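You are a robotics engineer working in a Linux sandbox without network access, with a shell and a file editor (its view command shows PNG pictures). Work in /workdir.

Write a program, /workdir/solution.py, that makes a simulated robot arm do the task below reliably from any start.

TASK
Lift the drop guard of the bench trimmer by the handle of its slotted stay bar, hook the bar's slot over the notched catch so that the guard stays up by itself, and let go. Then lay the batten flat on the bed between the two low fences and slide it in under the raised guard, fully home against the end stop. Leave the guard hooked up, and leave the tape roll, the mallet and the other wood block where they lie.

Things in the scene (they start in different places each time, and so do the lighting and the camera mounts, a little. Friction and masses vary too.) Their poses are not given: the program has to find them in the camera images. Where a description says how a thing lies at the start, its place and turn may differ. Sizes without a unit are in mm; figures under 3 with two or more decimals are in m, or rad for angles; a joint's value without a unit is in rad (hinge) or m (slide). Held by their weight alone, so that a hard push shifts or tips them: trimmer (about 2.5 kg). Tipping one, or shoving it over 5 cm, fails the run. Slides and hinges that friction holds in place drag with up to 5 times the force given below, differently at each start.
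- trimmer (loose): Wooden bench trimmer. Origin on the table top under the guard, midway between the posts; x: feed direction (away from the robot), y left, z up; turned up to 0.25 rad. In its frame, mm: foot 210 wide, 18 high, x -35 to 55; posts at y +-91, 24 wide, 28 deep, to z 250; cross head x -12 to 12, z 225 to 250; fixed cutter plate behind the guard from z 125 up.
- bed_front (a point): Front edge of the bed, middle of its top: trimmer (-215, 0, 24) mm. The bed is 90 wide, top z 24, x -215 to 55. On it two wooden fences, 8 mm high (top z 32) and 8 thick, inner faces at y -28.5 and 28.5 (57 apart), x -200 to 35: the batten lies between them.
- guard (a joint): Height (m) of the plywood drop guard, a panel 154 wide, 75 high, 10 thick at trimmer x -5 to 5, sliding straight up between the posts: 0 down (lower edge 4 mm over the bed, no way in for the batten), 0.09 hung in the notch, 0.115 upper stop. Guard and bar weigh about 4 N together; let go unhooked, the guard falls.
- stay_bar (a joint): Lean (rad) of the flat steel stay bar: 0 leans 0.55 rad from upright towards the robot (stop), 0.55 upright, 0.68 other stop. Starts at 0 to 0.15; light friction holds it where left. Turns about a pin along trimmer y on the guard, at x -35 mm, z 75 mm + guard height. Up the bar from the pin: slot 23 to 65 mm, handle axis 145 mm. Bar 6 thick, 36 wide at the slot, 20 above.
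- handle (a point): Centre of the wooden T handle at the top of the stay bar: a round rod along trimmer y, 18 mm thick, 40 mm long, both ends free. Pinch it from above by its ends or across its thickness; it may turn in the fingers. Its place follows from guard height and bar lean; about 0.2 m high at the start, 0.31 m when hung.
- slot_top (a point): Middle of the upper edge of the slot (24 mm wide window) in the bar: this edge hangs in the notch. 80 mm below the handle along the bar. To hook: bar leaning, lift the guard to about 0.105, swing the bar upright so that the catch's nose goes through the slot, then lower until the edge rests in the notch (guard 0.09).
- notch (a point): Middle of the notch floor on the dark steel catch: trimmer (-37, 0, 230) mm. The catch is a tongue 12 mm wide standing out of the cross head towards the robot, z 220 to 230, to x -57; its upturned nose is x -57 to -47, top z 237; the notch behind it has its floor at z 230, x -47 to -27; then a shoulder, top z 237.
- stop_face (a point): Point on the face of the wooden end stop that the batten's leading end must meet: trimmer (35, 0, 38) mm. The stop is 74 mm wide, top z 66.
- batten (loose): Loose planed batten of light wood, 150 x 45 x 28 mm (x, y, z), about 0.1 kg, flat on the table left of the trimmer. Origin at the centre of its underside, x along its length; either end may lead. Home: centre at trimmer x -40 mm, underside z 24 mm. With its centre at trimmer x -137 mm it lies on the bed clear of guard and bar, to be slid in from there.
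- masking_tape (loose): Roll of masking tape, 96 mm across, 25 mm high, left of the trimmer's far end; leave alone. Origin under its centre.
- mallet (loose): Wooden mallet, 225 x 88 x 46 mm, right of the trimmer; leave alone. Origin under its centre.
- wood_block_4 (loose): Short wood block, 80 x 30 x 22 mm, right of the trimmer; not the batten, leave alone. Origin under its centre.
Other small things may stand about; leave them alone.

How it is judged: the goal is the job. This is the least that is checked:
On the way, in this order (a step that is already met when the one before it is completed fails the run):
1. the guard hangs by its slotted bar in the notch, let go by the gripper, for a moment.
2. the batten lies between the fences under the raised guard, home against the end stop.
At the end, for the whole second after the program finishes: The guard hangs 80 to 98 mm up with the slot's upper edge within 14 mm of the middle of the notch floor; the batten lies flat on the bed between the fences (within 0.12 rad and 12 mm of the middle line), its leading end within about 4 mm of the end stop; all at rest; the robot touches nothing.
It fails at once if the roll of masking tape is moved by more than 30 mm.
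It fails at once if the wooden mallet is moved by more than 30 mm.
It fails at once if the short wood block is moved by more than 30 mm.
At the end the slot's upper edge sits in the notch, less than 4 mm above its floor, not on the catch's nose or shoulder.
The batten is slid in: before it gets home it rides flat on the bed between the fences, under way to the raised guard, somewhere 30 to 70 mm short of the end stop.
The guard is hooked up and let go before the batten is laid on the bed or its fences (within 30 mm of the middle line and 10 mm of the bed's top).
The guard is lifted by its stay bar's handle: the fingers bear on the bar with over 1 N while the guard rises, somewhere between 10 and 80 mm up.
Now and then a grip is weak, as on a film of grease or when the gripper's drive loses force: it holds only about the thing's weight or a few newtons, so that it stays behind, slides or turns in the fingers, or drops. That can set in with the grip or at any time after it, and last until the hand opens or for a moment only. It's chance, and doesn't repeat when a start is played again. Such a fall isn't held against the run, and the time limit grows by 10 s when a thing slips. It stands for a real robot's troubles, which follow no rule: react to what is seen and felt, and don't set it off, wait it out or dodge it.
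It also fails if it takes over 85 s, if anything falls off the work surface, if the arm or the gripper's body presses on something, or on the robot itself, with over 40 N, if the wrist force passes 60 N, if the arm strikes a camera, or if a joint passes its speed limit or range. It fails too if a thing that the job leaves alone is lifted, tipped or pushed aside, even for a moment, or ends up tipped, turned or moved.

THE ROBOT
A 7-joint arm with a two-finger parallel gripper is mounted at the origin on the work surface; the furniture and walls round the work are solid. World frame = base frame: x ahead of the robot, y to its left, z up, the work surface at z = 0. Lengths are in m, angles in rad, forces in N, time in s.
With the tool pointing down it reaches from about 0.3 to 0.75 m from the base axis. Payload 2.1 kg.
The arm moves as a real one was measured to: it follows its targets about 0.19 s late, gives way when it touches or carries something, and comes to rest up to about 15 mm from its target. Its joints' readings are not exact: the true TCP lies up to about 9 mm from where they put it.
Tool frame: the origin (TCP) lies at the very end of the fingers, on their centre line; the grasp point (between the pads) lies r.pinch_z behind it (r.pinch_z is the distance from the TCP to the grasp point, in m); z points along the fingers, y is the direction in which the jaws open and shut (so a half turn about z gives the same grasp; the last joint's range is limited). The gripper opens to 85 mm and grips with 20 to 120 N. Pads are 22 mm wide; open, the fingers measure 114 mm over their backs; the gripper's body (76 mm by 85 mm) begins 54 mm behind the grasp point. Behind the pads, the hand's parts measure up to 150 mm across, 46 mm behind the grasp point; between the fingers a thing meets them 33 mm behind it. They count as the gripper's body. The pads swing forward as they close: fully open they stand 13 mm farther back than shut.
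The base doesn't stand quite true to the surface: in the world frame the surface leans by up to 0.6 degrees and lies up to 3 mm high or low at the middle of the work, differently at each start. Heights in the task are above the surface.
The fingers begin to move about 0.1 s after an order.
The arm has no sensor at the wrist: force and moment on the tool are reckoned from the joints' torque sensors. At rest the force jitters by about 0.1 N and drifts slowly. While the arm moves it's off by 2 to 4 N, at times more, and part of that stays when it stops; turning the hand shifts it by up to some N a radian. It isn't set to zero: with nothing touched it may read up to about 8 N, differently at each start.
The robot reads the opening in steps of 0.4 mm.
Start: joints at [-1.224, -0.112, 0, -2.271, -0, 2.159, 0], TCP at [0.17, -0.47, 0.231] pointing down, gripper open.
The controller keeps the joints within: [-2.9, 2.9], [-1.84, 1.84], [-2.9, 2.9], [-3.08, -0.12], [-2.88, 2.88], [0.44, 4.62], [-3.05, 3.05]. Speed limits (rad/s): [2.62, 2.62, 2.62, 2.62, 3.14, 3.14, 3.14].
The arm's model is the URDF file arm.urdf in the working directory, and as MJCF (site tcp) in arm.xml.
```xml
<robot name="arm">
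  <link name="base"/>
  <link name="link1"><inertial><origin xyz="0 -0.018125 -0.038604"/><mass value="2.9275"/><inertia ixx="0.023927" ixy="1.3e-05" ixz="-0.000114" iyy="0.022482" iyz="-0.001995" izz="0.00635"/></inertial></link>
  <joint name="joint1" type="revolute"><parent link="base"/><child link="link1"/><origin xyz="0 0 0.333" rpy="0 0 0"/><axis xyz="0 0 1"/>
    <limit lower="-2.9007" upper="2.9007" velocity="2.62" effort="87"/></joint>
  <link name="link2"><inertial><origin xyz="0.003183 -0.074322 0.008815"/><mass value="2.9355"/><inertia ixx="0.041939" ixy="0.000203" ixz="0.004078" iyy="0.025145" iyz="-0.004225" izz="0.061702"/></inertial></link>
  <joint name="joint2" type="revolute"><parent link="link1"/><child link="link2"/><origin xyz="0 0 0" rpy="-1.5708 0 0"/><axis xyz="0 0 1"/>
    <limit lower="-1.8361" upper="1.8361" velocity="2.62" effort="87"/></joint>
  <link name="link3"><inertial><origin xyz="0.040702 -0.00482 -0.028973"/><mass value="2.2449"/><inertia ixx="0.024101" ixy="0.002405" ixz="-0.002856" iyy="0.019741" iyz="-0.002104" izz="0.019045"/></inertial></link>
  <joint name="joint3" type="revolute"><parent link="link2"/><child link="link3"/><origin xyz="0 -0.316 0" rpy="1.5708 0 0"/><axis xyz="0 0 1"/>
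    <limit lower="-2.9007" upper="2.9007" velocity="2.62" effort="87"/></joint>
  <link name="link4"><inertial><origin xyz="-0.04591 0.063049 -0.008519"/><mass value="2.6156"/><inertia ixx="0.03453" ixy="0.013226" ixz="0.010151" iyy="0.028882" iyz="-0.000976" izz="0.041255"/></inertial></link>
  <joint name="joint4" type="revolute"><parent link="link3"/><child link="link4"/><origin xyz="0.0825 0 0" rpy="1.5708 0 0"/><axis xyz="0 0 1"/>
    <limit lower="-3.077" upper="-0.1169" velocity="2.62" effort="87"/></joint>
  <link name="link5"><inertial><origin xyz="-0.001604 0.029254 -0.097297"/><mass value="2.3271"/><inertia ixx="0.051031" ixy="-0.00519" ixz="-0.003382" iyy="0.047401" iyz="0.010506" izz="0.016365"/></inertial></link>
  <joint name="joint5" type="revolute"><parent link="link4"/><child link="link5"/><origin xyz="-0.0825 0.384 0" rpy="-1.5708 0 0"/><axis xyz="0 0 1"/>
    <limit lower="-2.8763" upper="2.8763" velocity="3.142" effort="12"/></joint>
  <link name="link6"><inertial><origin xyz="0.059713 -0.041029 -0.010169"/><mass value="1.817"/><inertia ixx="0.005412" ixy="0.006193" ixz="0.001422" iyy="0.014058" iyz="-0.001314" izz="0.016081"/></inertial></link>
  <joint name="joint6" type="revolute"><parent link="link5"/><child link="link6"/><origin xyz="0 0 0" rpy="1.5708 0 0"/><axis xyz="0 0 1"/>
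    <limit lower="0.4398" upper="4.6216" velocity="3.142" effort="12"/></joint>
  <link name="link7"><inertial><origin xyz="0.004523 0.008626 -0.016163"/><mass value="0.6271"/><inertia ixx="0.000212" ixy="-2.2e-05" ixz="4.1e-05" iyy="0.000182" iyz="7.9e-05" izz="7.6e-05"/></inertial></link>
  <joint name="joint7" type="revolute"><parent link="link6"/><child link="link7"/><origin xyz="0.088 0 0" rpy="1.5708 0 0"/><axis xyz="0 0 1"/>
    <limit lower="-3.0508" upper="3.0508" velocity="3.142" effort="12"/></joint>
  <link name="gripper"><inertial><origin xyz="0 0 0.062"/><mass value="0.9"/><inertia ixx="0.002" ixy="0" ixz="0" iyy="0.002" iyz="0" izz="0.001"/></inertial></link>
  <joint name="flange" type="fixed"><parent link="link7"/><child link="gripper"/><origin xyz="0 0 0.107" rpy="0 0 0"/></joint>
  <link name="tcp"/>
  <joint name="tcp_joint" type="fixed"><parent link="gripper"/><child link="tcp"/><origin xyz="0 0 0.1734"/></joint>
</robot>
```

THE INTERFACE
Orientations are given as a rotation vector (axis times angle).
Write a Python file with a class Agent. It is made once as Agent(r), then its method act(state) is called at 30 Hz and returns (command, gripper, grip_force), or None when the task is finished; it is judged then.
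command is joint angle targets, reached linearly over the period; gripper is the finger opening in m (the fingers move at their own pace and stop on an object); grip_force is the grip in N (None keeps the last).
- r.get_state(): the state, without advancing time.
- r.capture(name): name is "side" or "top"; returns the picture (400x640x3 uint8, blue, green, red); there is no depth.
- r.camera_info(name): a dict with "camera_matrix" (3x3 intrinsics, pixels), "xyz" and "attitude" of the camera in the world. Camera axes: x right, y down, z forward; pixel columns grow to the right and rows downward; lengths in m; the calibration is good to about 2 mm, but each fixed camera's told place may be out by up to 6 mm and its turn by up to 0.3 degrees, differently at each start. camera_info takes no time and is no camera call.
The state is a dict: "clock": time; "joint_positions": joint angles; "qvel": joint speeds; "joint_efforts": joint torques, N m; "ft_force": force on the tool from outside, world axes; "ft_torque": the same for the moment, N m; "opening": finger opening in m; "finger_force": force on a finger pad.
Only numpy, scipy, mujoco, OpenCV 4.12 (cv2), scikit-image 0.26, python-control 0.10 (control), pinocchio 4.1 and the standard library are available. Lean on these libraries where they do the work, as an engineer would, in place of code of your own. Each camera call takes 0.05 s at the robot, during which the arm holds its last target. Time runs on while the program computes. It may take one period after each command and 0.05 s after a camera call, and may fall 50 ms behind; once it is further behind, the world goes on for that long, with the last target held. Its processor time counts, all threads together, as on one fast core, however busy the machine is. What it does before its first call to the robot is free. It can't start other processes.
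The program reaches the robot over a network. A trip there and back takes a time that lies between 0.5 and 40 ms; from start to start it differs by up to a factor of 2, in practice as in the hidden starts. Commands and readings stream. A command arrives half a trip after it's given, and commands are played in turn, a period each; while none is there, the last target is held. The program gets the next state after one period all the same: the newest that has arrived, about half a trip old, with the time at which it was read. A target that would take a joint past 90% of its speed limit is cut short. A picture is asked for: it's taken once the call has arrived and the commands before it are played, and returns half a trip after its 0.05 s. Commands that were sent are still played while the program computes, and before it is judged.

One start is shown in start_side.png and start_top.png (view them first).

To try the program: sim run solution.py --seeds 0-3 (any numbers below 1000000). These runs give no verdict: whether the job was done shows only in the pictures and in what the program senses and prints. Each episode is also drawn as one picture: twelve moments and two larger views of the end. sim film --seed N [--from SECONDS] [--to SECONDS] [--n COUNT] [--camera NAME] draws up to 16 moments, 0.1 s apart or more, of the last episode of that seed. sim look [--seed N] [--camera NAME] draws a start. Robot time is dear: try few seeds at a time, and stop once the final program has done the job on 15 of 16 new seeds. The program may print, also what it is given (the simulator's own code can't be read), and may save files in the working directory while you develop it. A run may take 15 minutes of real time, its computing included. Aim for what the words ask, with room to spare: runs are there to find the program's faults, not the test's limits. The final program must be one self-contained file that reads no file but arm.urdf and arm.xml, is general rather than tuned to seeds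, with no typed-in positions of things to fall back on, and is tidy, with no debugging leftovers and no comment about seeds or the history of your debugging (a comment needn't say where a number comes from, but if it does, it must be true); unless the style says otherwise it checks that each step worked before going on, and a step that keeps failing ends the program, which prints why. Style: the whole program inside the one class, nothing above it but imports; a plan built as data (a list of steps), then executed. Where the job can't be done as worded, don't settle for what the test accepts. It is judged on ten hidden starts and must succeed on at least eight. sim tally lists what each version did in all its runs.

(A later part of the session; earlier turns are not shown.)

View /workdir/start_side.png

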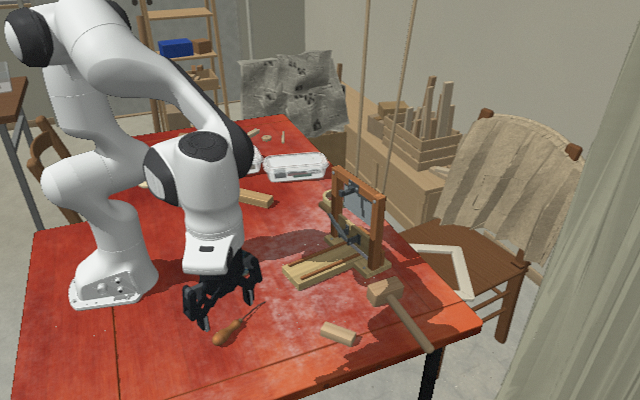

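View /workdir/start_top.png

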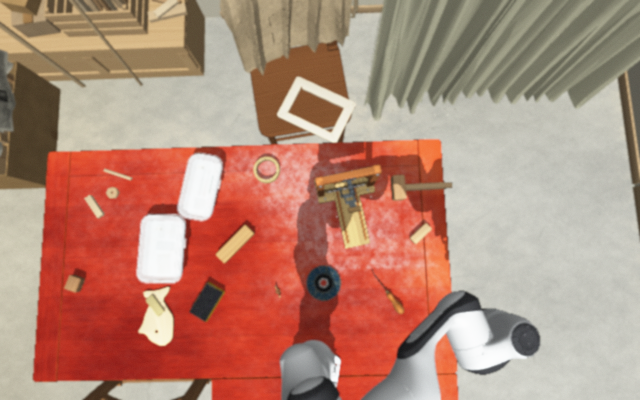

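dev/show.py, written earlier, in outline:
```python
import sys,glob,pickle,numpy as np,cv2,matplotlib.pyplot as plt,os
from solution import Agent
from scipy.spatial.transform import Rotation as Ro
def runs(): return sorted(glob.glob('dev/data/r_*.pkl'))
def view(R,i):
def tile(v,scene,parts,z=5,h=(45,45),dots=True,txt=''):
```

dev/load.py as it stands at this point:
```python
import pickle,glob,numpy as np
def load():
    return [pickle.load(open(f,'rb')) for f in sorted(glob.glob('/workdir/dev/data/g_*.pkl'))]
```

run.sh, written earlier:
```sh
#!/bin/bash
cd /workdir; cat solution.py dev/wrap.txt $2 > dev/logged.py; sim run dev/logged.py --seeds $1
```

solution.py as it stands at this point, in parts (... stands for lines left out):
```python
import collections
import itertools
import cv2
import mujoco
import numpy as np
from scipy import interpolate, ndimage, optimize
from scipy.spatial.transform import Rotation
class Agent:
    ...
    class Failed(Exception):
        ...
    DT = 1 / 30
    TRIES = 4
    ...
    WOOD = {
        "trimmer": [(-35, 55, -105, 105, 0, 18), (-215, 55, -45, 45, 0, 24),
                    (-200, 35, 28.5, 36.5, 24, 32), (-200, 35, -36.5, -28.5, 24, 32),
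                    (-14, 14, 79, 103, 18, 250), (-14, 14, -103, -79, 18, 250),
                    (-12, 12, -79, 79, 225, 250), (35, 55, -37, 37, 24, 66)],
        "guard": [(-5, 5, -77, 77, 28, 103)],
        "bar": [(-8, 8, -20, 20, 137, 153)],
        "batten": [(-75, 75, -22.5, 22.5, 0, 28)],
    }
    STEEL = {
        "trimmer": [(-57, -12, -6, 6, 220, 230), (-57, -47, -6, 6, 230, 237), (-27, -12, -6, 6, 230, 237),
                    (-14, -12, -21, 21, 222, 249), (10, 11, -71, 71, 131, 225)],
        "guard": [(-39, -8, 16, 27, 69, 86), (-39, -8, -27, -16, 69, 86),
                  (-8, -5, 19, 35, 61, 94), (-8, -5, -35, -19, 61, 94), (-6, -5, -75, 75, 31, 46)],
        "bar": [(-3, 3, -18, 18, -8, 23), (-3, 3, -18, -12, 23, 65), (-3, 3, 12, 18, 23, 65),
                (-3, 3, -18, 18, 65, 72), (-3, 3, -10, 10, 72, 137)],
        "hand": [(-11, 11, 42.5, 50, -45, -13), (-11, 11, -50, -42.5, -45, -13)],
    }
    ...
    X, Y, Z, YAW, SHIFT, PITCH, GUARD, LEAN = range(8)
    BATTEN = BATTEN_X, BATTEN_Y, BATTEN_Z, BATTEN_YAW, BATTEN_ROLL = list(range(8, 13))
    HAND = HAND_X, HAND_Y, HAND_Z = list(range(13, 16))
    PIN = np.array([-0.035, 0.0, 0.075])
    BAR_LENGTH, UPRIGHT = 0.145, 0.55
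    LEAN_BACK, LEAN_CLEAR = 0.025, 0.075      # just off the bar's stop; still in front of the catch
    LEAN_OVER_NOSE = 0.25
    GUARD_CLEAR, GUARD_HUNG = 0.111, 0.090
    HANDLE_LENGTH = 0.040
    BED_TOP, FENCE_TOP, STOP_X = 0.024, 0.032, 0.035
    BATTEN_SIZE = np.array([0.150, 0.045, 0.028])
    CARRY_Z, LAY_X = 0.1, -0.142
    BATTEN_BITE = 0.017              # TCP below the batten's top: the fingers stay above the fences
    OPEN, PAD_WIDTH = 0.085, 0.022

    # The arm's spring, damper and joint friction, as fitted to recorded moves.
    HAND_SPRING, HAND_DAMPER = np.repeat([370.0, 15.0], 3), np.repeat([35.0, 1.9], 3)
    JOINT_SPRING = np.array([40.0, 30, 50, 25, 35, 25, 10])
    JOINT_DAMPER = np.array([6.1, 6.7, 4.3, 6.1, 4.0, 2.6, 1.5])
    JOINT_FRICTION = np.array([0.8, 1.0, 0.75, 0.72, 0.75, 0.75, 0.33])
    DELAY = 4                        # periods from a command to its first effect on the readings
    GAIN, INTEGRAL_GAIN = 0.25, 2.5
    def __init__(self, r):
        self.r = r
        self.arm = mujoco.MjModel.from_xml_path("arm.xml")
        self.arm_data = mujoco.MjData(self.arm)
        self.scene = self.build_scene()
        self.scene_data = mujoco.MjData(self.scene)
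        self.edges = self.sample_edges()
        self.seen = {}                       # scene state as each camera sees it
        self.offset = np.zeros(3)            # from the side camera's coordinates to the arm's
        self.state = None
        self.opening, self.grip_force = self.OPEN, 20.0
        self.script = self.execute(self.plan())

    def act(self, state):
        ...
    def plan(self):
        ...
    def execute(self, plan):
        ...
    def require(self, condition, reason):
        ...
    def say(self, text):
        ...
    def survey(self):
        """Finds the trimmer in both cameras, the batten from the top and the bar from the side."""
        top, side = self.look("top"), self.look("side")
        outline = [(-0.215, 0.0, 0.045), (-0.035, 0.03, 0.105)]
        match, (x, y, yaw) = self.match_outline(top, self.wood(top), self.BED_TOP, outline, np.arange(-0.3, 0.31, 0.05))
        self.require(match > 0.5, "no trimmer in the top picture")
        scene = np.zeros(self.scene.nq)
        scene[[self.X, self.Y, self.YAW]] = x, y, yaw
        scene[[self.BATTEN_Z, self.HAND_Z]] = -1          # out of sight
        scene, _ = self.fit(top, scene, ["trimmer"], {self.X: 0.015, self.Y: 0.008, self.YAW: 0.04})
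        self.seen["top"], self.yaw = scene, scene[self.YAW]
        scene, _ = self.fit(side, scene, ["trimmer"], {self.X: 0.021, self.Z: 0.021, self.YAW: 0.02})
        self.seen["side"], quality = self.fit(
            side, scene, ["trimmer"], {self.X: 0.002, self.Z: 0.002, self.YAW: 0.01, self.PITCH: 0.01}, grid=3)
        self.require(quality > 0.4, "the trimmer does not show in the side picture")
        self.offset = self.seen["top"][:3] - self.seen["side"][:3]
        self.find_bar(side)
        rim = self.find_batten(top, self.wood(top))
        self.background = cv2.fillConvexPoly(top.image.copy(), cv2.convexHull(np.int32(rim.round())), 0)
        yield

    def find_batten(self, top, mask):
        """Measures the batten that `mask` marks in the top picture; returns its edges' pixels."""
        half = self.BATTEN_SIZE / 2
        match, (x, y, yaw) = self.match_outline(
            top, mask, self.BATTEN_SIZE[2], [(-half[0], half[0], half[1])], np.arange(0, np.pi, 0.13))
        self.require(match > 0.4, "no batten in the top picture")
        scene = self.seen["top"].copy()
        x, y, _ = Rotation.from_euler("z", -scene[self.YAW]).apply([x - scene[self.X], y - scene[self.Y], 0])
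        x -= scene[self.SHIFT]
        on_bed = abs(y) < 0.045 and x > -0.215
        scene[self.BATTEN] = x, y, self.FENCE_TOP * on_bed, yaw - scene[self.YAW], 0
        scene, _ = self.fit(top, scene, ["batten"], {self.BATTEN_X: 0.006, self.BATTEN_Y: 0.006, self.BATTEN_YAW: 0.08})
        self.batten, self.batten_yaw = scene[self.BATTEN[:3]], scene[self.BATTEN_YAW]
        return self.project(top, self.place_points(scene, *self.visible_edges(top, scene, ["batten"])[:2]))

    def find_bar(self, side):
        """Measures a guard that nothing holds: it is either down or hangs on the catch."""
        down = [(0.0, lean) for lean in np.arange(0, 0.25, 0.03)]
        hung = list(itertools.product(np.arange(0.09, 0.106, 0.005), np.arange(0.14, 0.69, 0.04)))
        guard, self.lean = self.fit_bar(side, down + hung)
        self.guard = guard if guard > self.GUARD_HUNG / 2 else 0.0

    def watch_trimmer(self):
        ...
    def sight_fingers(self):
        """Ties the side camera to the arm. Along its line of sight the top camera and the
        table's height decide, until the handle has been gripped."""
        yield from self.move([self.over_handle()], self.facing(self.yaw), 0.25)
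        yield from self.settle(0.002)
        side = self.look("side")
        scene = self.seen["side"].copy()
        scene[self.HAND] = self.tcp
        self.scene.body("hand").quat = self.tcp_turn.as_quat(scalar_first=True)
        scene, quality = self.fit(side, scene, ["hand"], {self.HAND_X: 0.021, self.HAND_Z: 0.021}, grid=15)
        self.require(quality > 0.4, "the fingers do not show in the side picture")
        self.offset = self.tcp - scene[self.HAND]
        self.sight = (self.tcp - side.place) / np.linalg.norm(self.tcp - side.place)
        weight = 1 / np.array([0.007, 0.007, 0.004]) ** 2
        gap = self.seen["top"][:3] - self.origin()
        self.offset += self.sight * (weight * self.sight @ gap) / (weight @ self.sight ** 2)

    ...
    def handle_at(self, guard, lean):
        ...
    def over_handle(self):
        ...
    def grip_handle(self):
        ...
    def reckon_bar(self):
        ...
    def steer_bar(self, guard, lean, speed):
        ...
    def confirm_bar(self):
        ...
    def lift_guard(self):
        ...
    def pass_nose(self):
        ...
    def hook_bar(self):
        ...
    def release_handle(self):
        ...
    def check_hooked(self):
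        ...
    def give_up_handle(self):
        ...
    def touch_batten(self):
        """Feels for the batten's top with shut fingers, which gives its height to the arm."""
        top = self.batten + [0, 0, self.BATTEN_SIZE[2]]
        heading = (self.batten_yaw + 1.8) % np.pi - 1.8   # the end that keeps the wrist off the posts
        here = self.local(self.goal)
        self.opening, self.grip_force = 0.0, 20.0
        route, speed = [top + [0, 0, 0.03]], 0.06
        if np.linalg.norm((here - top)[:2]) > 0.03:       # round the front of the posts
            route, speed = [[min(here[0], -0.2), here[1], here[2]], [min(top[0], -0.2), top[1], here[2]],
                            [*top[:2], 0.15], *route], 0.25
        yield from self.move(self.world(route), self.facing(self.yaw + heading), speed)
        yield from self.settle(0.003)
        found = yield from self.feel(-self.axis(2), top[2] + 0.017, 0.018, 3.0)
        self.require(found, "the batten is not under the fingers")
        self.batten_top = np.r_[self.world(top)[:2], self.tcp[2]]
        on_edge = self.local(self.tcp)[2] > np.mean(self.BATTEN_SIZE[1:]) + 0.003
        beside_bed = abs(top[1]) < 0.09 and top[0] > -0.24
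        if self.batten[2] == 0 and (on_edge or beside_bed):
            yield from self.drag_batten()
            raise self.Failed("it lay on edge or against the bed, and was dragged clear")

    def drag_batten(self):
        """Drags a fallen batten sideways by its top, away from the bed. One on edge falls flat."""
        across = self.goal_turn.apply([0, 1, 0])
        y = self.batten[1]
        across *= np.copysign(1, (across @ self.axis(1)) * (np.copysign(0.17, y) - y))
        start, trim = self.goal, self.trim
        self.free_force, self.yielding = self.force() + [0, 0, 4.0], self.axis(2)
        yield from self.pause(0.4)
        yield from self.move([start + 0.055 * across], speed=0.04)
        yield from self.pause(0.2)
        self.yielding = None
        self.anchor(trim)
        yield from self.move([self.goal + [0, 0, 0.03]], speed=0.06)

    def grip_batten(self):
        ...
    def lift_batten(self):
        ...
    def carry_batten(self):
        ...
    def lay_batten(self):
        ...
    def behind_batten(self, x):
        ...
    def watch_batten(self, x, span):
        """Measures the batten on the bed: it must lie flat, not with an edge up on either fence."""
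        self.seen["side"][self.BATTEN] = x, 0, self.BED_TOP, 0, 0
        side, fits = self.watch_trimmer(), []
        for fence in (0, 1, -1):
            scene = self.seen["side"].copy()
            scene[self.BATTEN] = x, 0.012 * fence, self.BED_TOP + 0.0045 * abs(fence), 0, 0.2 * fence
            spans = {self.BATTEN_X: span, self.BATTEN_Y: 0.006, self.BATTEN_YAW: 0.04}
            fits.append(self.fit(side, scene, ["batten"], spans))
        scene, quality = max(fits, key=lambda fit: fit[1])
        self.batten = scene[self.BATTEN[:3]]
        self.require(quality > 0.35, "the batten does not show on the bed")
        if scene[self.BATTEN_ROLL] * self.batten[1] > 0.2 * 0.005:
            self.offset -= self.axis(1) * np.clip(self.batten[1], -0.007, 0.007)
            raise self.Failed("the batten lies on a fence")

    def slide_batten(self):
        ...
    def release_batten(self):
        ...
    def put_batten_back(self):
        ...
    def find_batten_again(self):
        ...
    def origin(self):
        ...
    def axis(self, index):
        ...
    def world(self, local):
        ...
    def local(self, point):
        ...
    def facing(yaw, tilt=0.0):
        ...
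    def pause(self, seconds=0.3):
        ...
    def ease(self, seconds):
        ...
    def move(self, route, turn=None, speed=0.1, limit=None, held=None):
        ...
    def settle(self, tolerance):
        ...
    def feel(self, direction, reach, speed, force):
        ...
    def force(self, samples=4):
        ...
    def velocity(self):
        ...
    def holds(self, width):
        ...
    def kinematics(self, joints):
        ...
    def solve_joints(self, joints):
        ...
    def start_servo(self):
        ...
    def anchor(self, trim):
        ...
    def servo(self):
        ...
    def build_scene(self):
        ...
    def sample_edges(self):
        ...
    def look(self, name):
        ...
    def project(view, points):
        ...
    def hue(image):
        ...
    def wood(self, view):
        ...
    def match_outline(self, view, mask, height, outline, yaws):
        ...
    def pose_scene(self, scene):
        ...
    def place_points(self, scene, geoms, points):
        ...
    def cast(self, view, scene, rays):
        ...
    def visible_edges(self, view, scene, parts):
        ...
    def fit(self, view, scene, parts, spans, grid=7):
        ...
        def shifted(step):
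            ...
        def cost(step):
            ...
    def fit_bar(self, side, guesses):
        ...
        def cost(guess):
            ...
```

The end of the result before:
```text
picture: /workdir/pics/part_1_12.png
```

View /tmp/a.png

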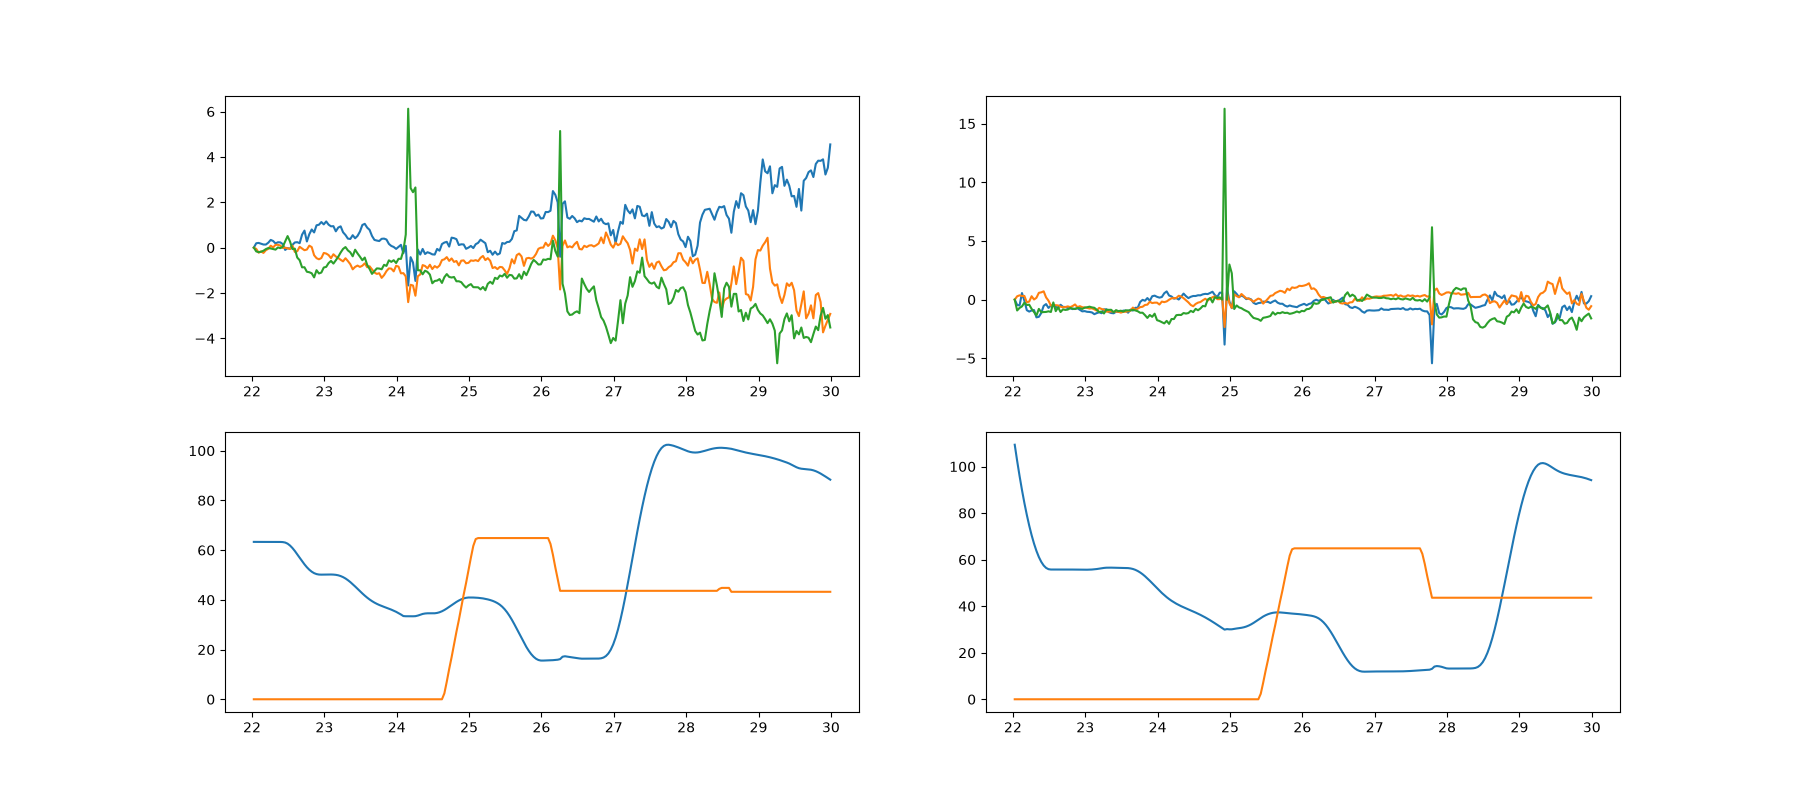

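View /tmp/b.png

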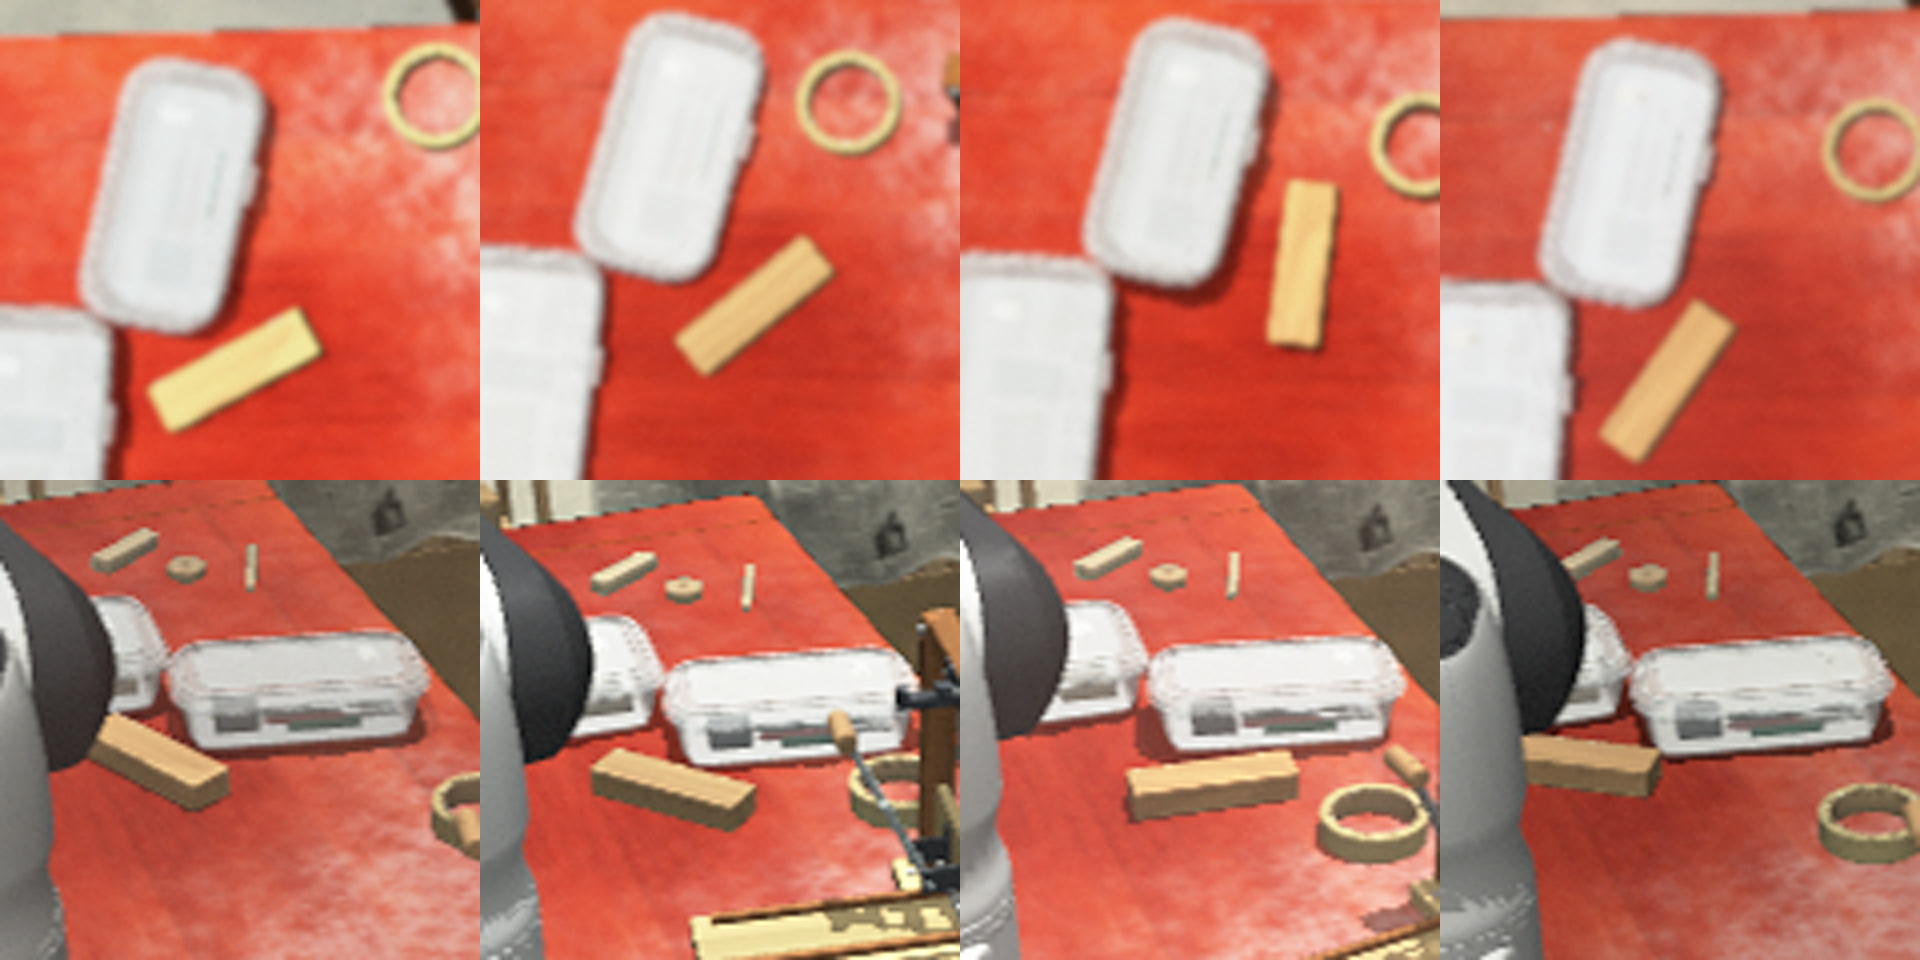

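```bash
cd /workdir; python - <<'E'
import sys; sys.path.insert(0,'dev')
from show import *
T=[]
for fn in sorted(glob.glob('dev/old/r_*'))[2:]+runs():
    R=pickle.load(open(fn,'rb')); L=R['log']
    o=np.array([l[0]['opening'] for l in L]); ff=np.array([l[0]['finger_force'] for l in L]); c=np.array([l[4] for l in L]); z=np.array([l[2][2] for l in L])
    k=[i for i in range(1,len(L)) if c[i]==0 and c[i-1]==.065 and z[i]<.025]
    print([[ (round(o[j]*1e3),round(ff[j],1)) for j in range(i+2,i+8)] for i in k[:1]])
    if not (abs(R['org'][1]+.1628)<.002 or abs(R['org'][1]-.0137)<.002): continue
    S=[v[1][1] for v in R['views'] if v[1][0]=='side']; a,b=S[0],S[-1]
    T+=[cv2.resize(x[130:220,240:345],None,fx=6,fy=6,interpolation=cv2.INTER_NEAREST) for x in (a,b,np.clip(cv2.absdiff(a,b)*4.,0,255).astype(np.uint8))]
sheet(T,3,'/tmp/b.png')
im=cv2.imread('pics/part_1_12.png'); print(im.shape)
E
```

View /tmp/b.png

View /workdir/pics/part_1_12.png

```text
[[(65, np.float64(0.0)), (65, np.float64(0.0)), (62, np.float64(0.0)), (58, np.float64(0.0)), (53, np.float64(0.0)), (48, np.float64(1.1))]]
[[(65, np.float64(0.0)), (65, np.float64(0.0)), (62, np.float64(0.0)), (58, np.float64(0.0)), (53, np.float64(0.0)), (48, np.float64(1.2))]]
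[[(65, np.float64(0.0)), (65, np.float64(0.0)), (62, np.float64(0.0)), (58, np.float64(0.0)), (53, np.float64(0.0)), (48, np.float64(0.0))]]
[[(65, np.float64(0.0)), (65, np.float64(0.0)), (62, np.float64(0.0)), (58, np.float64(0.0)), (53, np.float64(0.0)), (48, np.float64(0.2))]]
[[(65, np.float64(0.0)), (65, np.float64(0.0)), (62, np.float64(0.0)), (58, np.float64(0.2)), (53, np.float64(0.5)), (48, np.float64(0.2))]]
[[(65, np.float64(0.0)), (65, np.float64(0.0)), (62, np.float64(0.0)), (58, np.float64(0.4)), (53, np.float64(0.0)), (48, np.float64(0.2))]]
[[(65, np.float64(0.0)), (65, np.float64(0.0)), (62, np.float64(0.0)), (58, np.float64(0.0)), (53, np.float64(0.0)), (48, np.float64(0.0))]]
[[(65, np.float64(0.0)), (65, np.float64(0.0)), (62, np.float64(0.0)), (58, np.float64(0.0)), (53, np.float64(0.0)), (48, np.float64(0.1))]]
[[(65, np.float64(0.0)), (65, np.float64(0.0)), (62, np.float64(0.0)), (58, np.float64(0.0)), (53, np.float64(0.0)), (48, np.float64(0.0))]]
[[(65, np.float64(0.0)), (65, np.float64(0.0)), (62, np.float64(0.0)), (58, np.float64(0.0)), (53, np.float64(0.0)), (48, np.float64(0.0))]]
[[(65, np.float64(0.0)), (65, np.float64(0.0)), (62, np.float64(0.0)), (58, np.float64(0.0)), (53, np.float64(0.0)), (48, np.float64(0.3))]]
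[[(65, np.float64(0.0)), (65, np.float64(0.0)), (62, np.float64(0.0)), (58, np.float64(0.0)), (53, np.float64(0.5)), (48, np.float64(0.1))]]
[[(65, np.float64(0.0)), (65, np.float64(0.0)), (62, np.float64(0.0)), (58, np.float64(0.0)), (53, np.float64(0.0)), (48, np.float64(0.0))]]
(900, 1200, 3)
```

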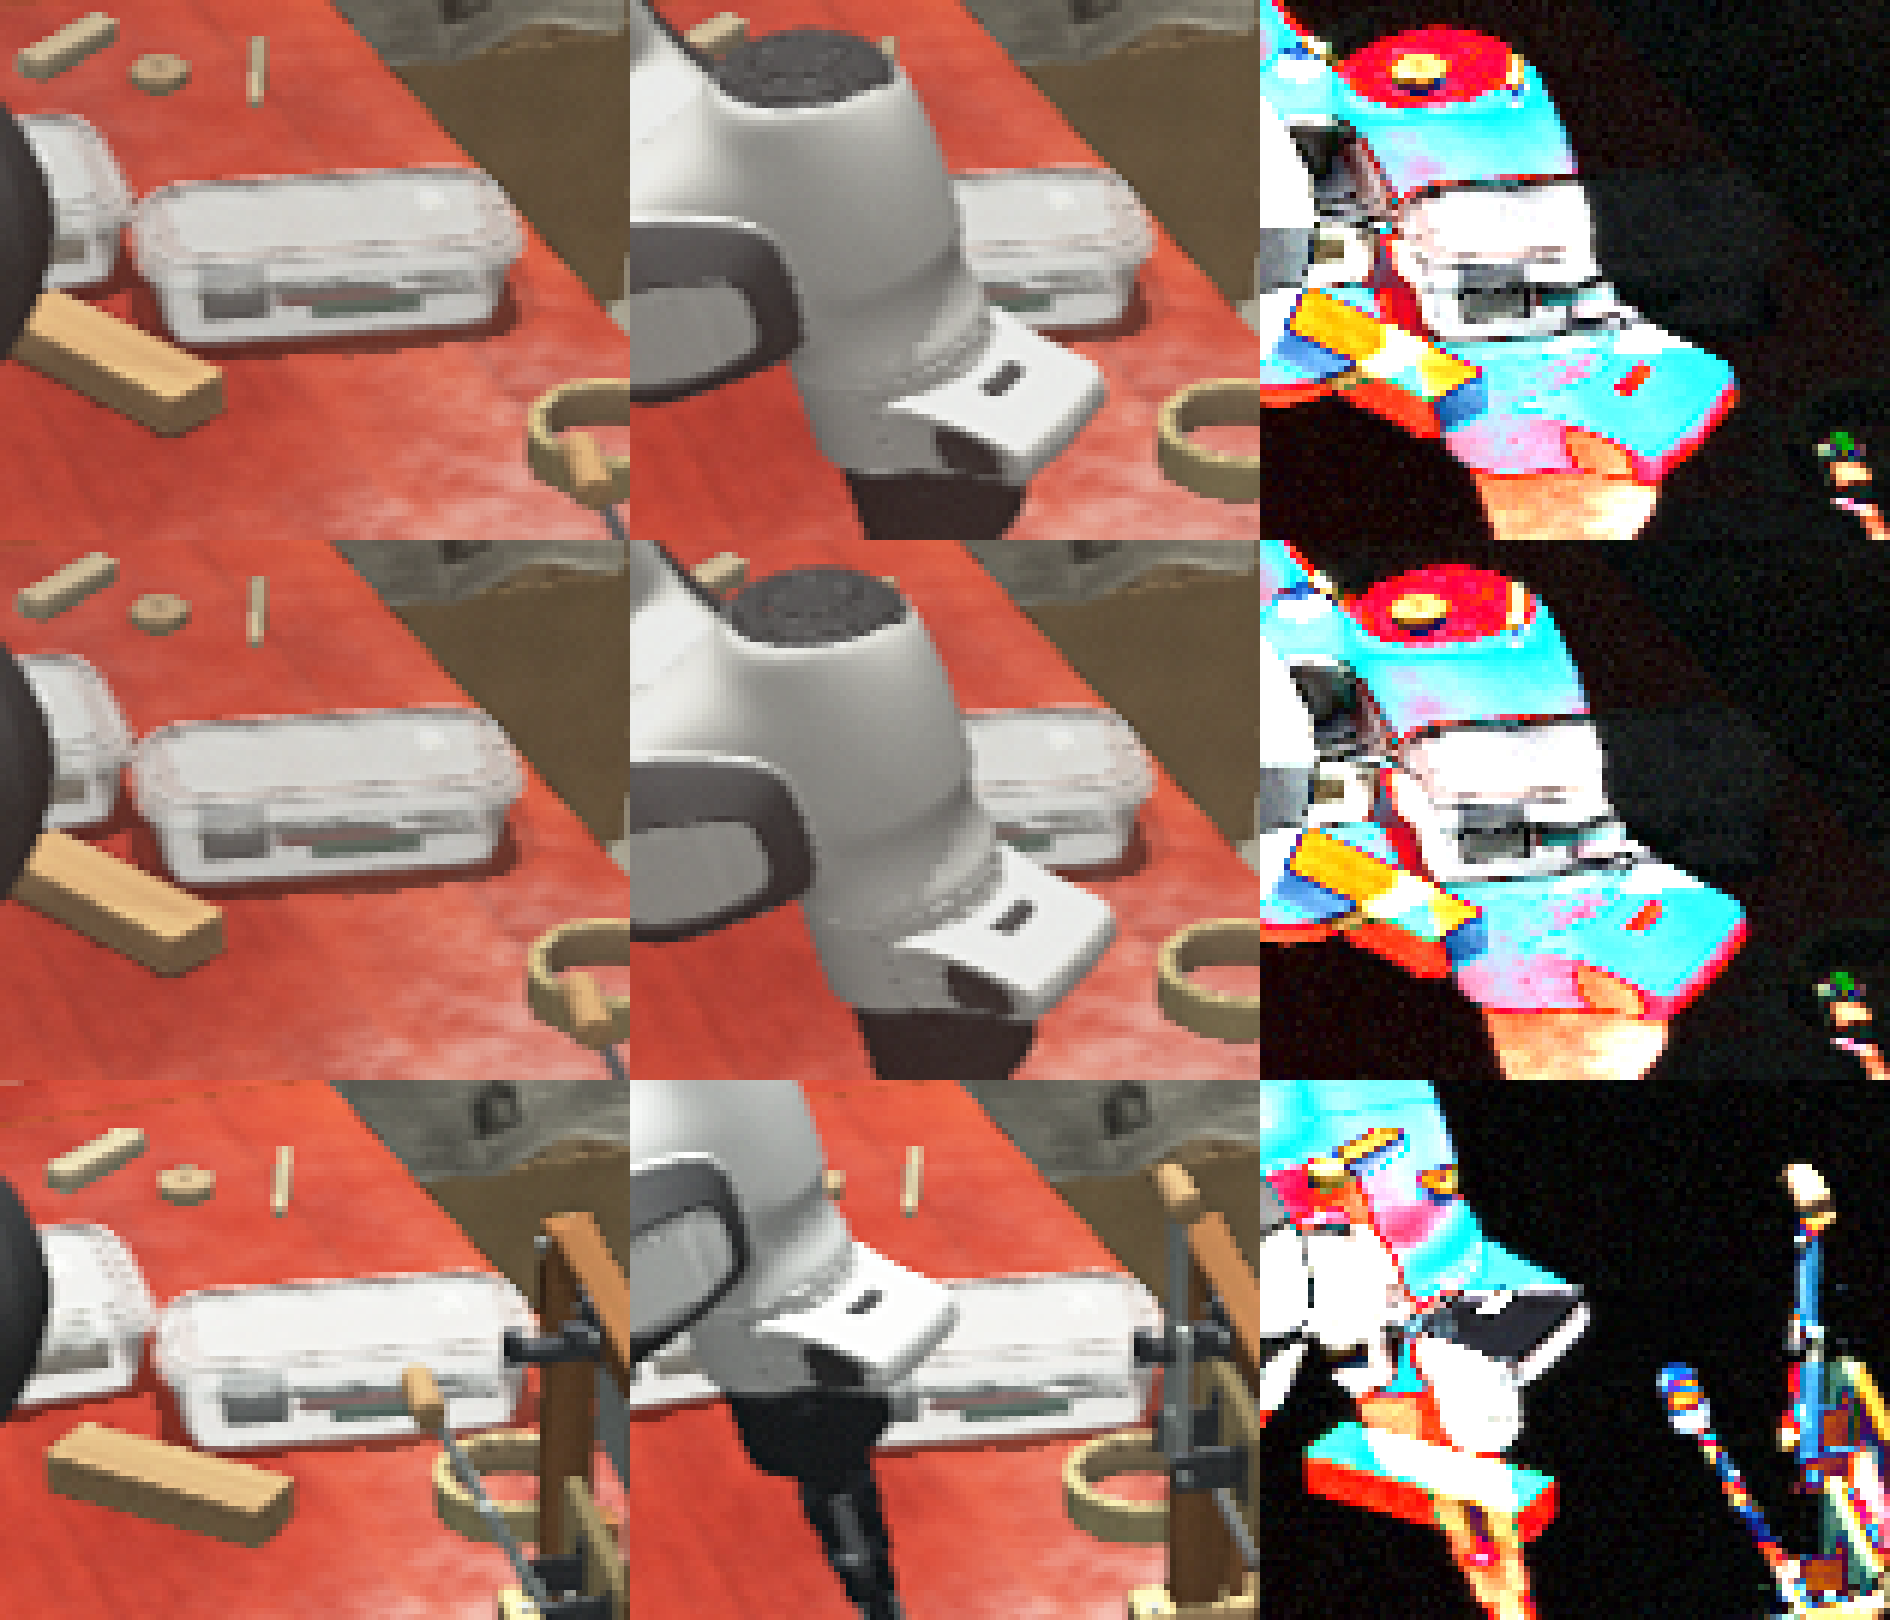

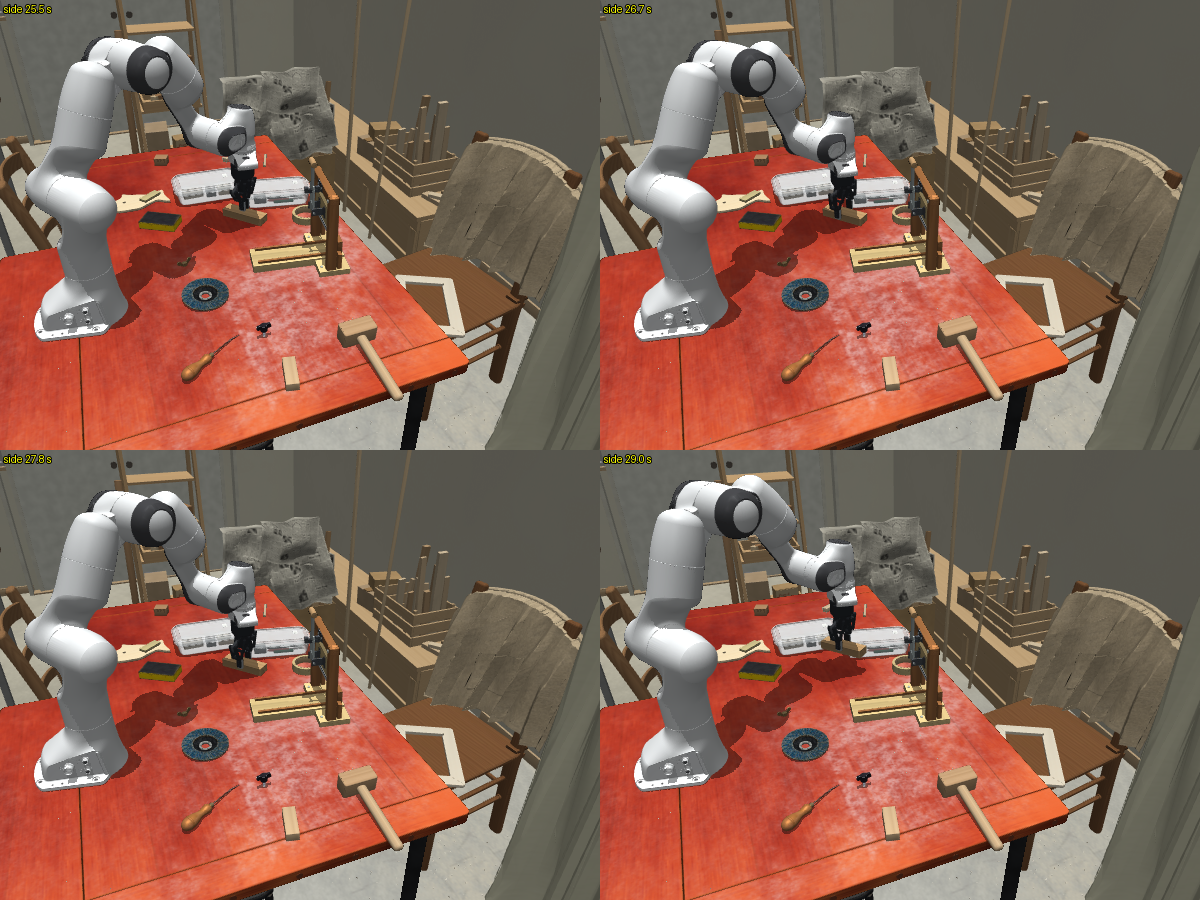

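```bash
cd /workdir; cat > dev/t9.py <<'E'
from show import *
sys.path.insert(0,'dev'); from load import load
from scipy import ndimage as ni
D=load(); T=[]
def back(v,px,z):
    d=np.c_[px,np.ones(len(px))]@np.linalg.inv(v.matrix).T@v.turn.T; return v.place+d*((z-v.place[2])/d[:,2:])
for i,d in enumerate(D):
    class R:
        def capture(s,n): return d[n][0]
        def camera_info(s,n): return d[n+'_info']
    A.r=R(); A.state={'opening':.085}; A.tcp=np.array([.17,-.47,.231]); A.tcp_turn=A.facing(-1.22); list(A.survey()); top=A.look('top'); side=A.look('side')
    im=top.image; white=ni.binary_opening((im[...,2]-im[...,1]<70)&(im[...,0]>120)&(im[...,1]-im[...,0]<22),iterations=2); white[:,260:]=0; white[:152]=0
    lab,_=ni.label(white); u=A.project(top,np.array([.58,.45,.06])).astype(int); c=max(cv2.findContours((lab==lab[u[1],u[0]]).astype(np.uint8),0,1)[0],key=len)[:,0]
    sc=A.seen['top']; b=sc[:3]+Ro.from_euler('z',sc[3]).apply(A.batten); Z=Ro.from_euler('z',-(sc[3]+A.batten_yaw))
    P=Z.apply(back(top,c,.06)-b); s=abs(P[:,0])<.02
    print(i,'batten',b.round(3),'lateral distance to rim %.0f'%(1e3*abs(P[s,1]).min()) if s.any() else '')
    if i in (4,12):
        o=cv2.resize(side.image[130:200,240:345].astype(np.uint8),None,fx=9,fy=9,interpolation=cv2.INTER_CUBIC)
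        for h,col in ((.04,(255,0,0)),(.06,(0,200,0))):
            for p in A.project(side,back(top,c,h)+A.seen['side'][:3]-sc[:3]): cv2.circle(o,tuple(((p-(240,130)+.5)*9).astype(int)),2,col,-1)
        T.append(o)
sheet(T,2,'/tmp/b.png')
E
python dev/t9.py
```

View /tmp/b.png

```text
0 batten [0.451 0.189 0.   ] 
1 batten [0.402 0.319 0.   ] lateral distance to rim 147
2 batten [0.42  0.295 0.   ] lateral distance to rim 136
3 batten [0.451 0.26  0.   ] lateral distance to rim 183
4 batten [0.464 0.345 0.   ] lateral distance to rim 44
5 batten [0.359 0.328 0.   ] lateral distance to rim 157
6 batten [0.405 0.335 0.   ] 
7 batten [0.449 0.263 0.   ] lateral distance to rim 175
8 batten [0.534 0.28  0.   ] lateral distance to rim 64
9 batten [0.465 0.206 0.   ] lateral distance to rim 282
10 batten [0.41  0.247 0.   ] lateral distance to rim 150
11 batten [0.36  0.336 0.   ] lateral distance to rim 148
12 batten [0.486 0.317 0.   ] lateral distance to rim 49
13 batten [0.385 0.338 0.   ] lateral distance to rim 223
14 batten [0.319 0.293 0.   ] lateral distance to rim 172
15 batten [0.408 0.165 0.   ] lateral distance to rim 252
16 batten [0.531 0.187 0.   ] 
17 batten [0.47  0.261 0.   ] 
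18 batten [0.431 0.245 0.   ] 
19 batten [0.439 0.369 0.   ] lateral distance to rim 86
```

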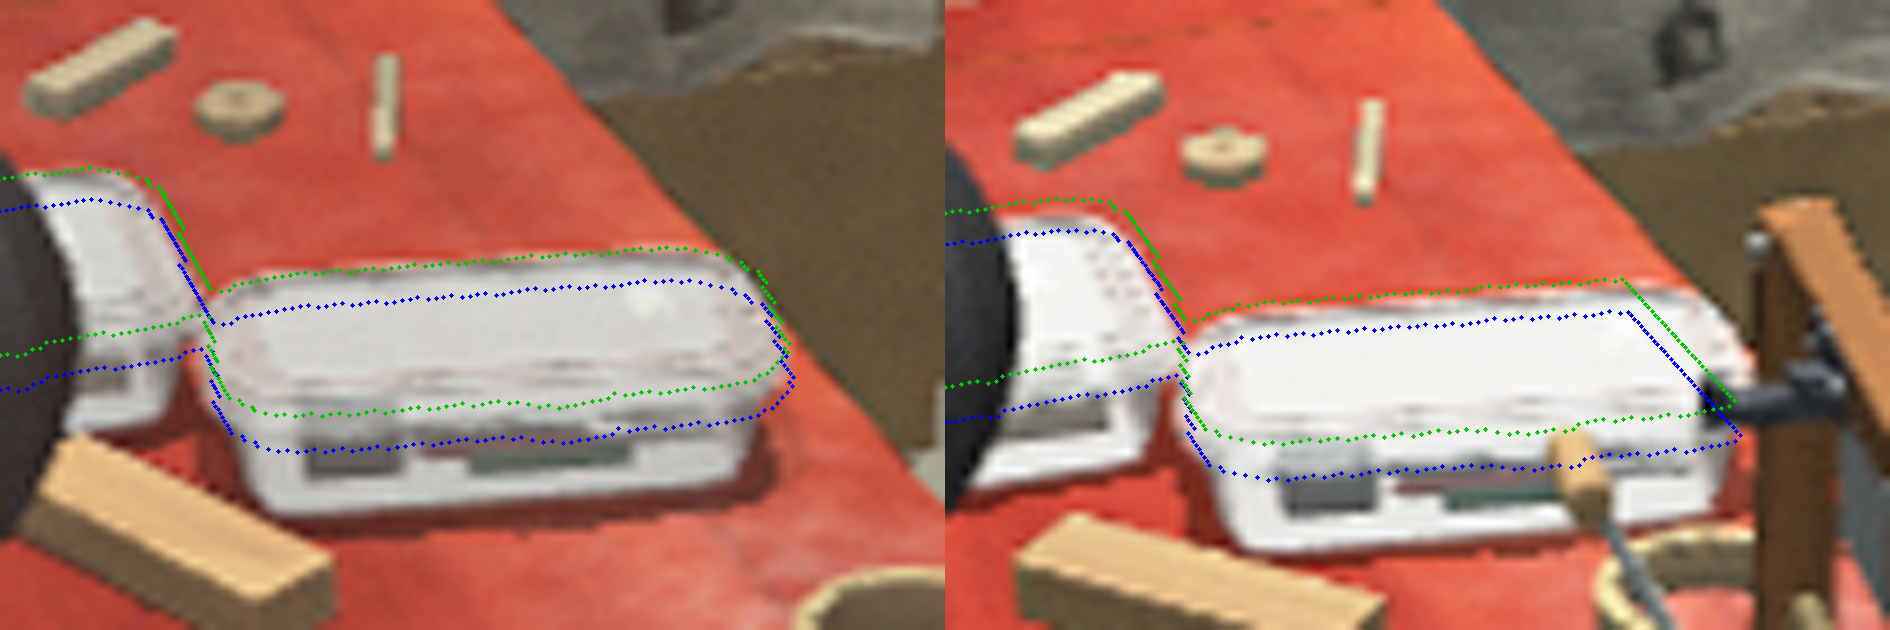

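```bash
cd /workdir; python - <<'E'
s=open('solution.py').read()
def rep(a,b,n=1):
    global s
    assert s.count(a)>=1,a
    s=s.replace(a,b)
def between(a,b,new):
    global s
    i=s.index(a); j=s.index(b,i); s=s[:i]+new+s[j:]
rep('''        rim = self.find_batten(top, self.wood(top))
        self.background = cv2.fillConvexPoly(top.image.copy(), cv2.convexHull(np.int32(rim.round())), 0)
''','''        self.background = top.image * ~self.find_batten(top, self.wood(top))[..., None]
''')
rep('''returns its edges' pixels."""''','''returns the pixels it covers."""''')
between("        return self.project(top, self.place_points(scene, *self.visible","    def find_bar",'''        rim = self.project(top, self.place_points(scene, *self.visible_edges(top, scene, ["batten"])[:2]))
        covered = cv2.fillConvexPoly(np.zeros(mask.shape, np.uint8), cv2.convexHull(np.int32(rim.round())), 1)
        covered = ndimage.binary_dilation(covered, iterations=2)
        self.measure_room(top, scene, covered)
        return covered

    def measure_room(self, top, scene, covered):
        """How far bare table reaches from the batten's middle line: beside the fingers, and along
        all its length on the roomier side, together with the direction to that side."""
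        _, green, red = cv2.split(top.image)
        bare = covered | ((red - green > 0.1 * red) & (self.hue(top.image) < 0.4))
        blocked = np.float32(ndimage.binary_opening(~bare, np.ones((2, 2))))
        self.pose_scene(scene)
        batten = self.scene_data.body("batten")
        along, across = np.meshgrid(np.arange(-0.085, 0.086, 0.005), np.arange(0.025, 0.12, 0.003))
        rooms = []
        for side in (1, -1):
            points = np.dstack([along, side * across, np.full_like(along, 0.04)]) @ batten.xmat.reshape(3, 3).T
            hit = cv2.remap(blocked, self.project(top, points + batten.xpos), None, cv2.INTER_NEAREST) > 0
            rooms.append((across[hit & (np.abs(along) < 0.021)].min(initial=0.12), across[hit].min(initial=0.12), side))
        self.finger_room = min(rooms)[0]
        _, self.drag_room, side = max(rooms)
        self.roomy_side = side * Rotation.from_euler("z", self.yaw + self.batten_yaw).apply([0, 1, 0])

''')
between("        beside_bed = abs","        start, trim = self.goal, self.trim\n        self.free_force",'''        reach = min(0.055, self.drag_room - self.BATTEN_SIZE[1] / 2 - 0.015)
        if (on_edge or self.finger_room < self.FINGER_ROOM) and self.batten[2] == 0 and reach > 0.01 and self.drags_left:
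            self.drags_left -= 1
            yield from self.drag_batten(reach * self.roomy_side)
            raise self.Failed("it lay on edge or left no room for the fingers, and was dragged aside")

    def drag_batten(self, shift):
        """Drags the batten by pressing lightly on its top. One that lies on edge falls flat."""
''')
rep("[start + 0.055 * across]","[start + shift]")
rep("    OPEN, PAD_WIDTH = 0.085, 0.022\n","    OPEN, PAD_WIDTH = 0.085, 0.022\n    FINGER_ROOM = 0.06               # free width needed on each side of the batten's middle line\n")
rep("        self.state = None\n","        self.state = None\n        self.drags_left = 2\n")
rep("match > 0.5, ","match > 0.4, ")
rep('quality > 0.4, "the trimmer','quality > 0.35, "the trimmer')
rep('quality > 0.4, "the fingers','quality > 0.35, "the fingers')
rep('quality > 0.35, "the batten','quality > 0.3, "the batten')
open('solution.py','w').write(s)
E
cat > dev/t10.py <<'E'
from show import *
sys.path.insert(0,'dev'); from load import load
D=load()
d=dict(D[0]); d['top']=[cv2.imread('start_top.png')]; D.append(d)
for i,d in enumerate(D):
    class R:
        def capture(s,n): return d[n][0]
        def camera_info(s,n): return d[n+'_info']
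    A.r=R(); A.state={'opening':.085}; A.tcp=np.array([.17,-.47,.231]); A.tcp_turn=A.facing(-1.22)
    try: list(A.survey())
    except A.Failed as e: print(e); continue
    print(i,'%.0f %.0f'%(A.finger_room*1e3,A.drag_room*1e3),A.roomy_side.round(2))
E
python dev/t10.py; mv dev/data/r_* dev/old/; dev/run.sh 4 | grep -v "fit side" | cut -c1-190
```

```text
0 120 120 [-0.73  0.69  0.  ]
1 120 120 [ 0.53 -0.85 -0.  ]
2 120 120 [-0.03 -1.    0.  ]
3 120 120 [ 0.17 -0.99 -0.  ]
4 52 120 [-0.9  -0.44  0.  ]
5 120 120 [-0.86 -0.51  0.  ]
6 120 85 [-0.81  0.58  0.  ]
7 120 120 [-0.96 -0.29  0.  ]
8 73 70 [-0.09 -1.    0.  ]
9 120 120 [-0.56  0.83  0.  ]
10 120 120 [-0.57 -0.82  0.  ]
11 120 85 [ 0.85  0.52 -0.  ]
12 55 120 [-0.75 -0.66  0.  ]
13 109 112 [ 0.99 -0.13 -0.  ]
14 120 120 [-0.49 -0.87  0.  ]
15 120 120 [-0.78 -0.63  0.  ]
16 91 120 [-0.99  0.17  0.  ]
17 120 120 [-0.72  0.69  0.  ]
18 120 120 [-1.   0.1  0. ]
19 94 120 [-0.57 -0.82  0.  ]
20 120 120 [-0.71 -0.7   0.  ]
seed 4: ran (56.31 s, 1.48 s of it while the program computed)
  peaks (forces smoothed over 0.04 s; joint_speed as a share of its limit): {'wrist_N': 6.61, 'joint_speed': 0.4}
  printed:
          bar 0.0 0.105 (reckoned 0.0 0.000) shift 0.0 (0.18s)
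          fit top ['batten'] [-282.   448.8 2289.8] -> [-284.5  450.8 2237.8] q 0.92 (0.06s)
          bar 0.0 0.120 (reckoned 0.0 0.105) shift 0.0 (0.06s)
          bar 113.5 0.050 (reckoned 112.6 0.061) shift -0.1 (0.23s)
          bar 112.0 0.233 (reckoned 111.1 0.240) shift 0.0 (0.26s)
          feel True [-33.5  -0.6 287.3]
          bar 91.0 0.544 (reckoned 111.0 0.550) shift 0.0 (0.26s)
          feel True [-282.5  452.6   29.9]
    [ 27.1 s] !!! touch batten: it lay on edge or left no room for the fingers, and was dragged aside   | tcp [-322.4  421.4   44. ] org [ 652.8 -162.8    3.4] g 91.0 lean 0.544 op 0.0
          fit top ['batten'] [-323.9  415.3 2289.8] -> [-326.6  416.7 2245.8] q 0.93 (0.06s)
          feel True [-325.5  417.1   29.9]
          feel True [-142.     0.2   37.4]
          feel True [-122.4    0.    37.3]
          bar 91.0 0.544 (reckoned 91.0 0.544) shift 0.1 (0.30s)
    [ 54.7 s] job done   | tcp [-182.7   -0.5   77.2] org [ 652.9 -162.8    3.4] g 91.0 lean 0.544 op 0.0
seed 4 drawn, picture: /workdir/pics/film_37_4.png
1 run
```

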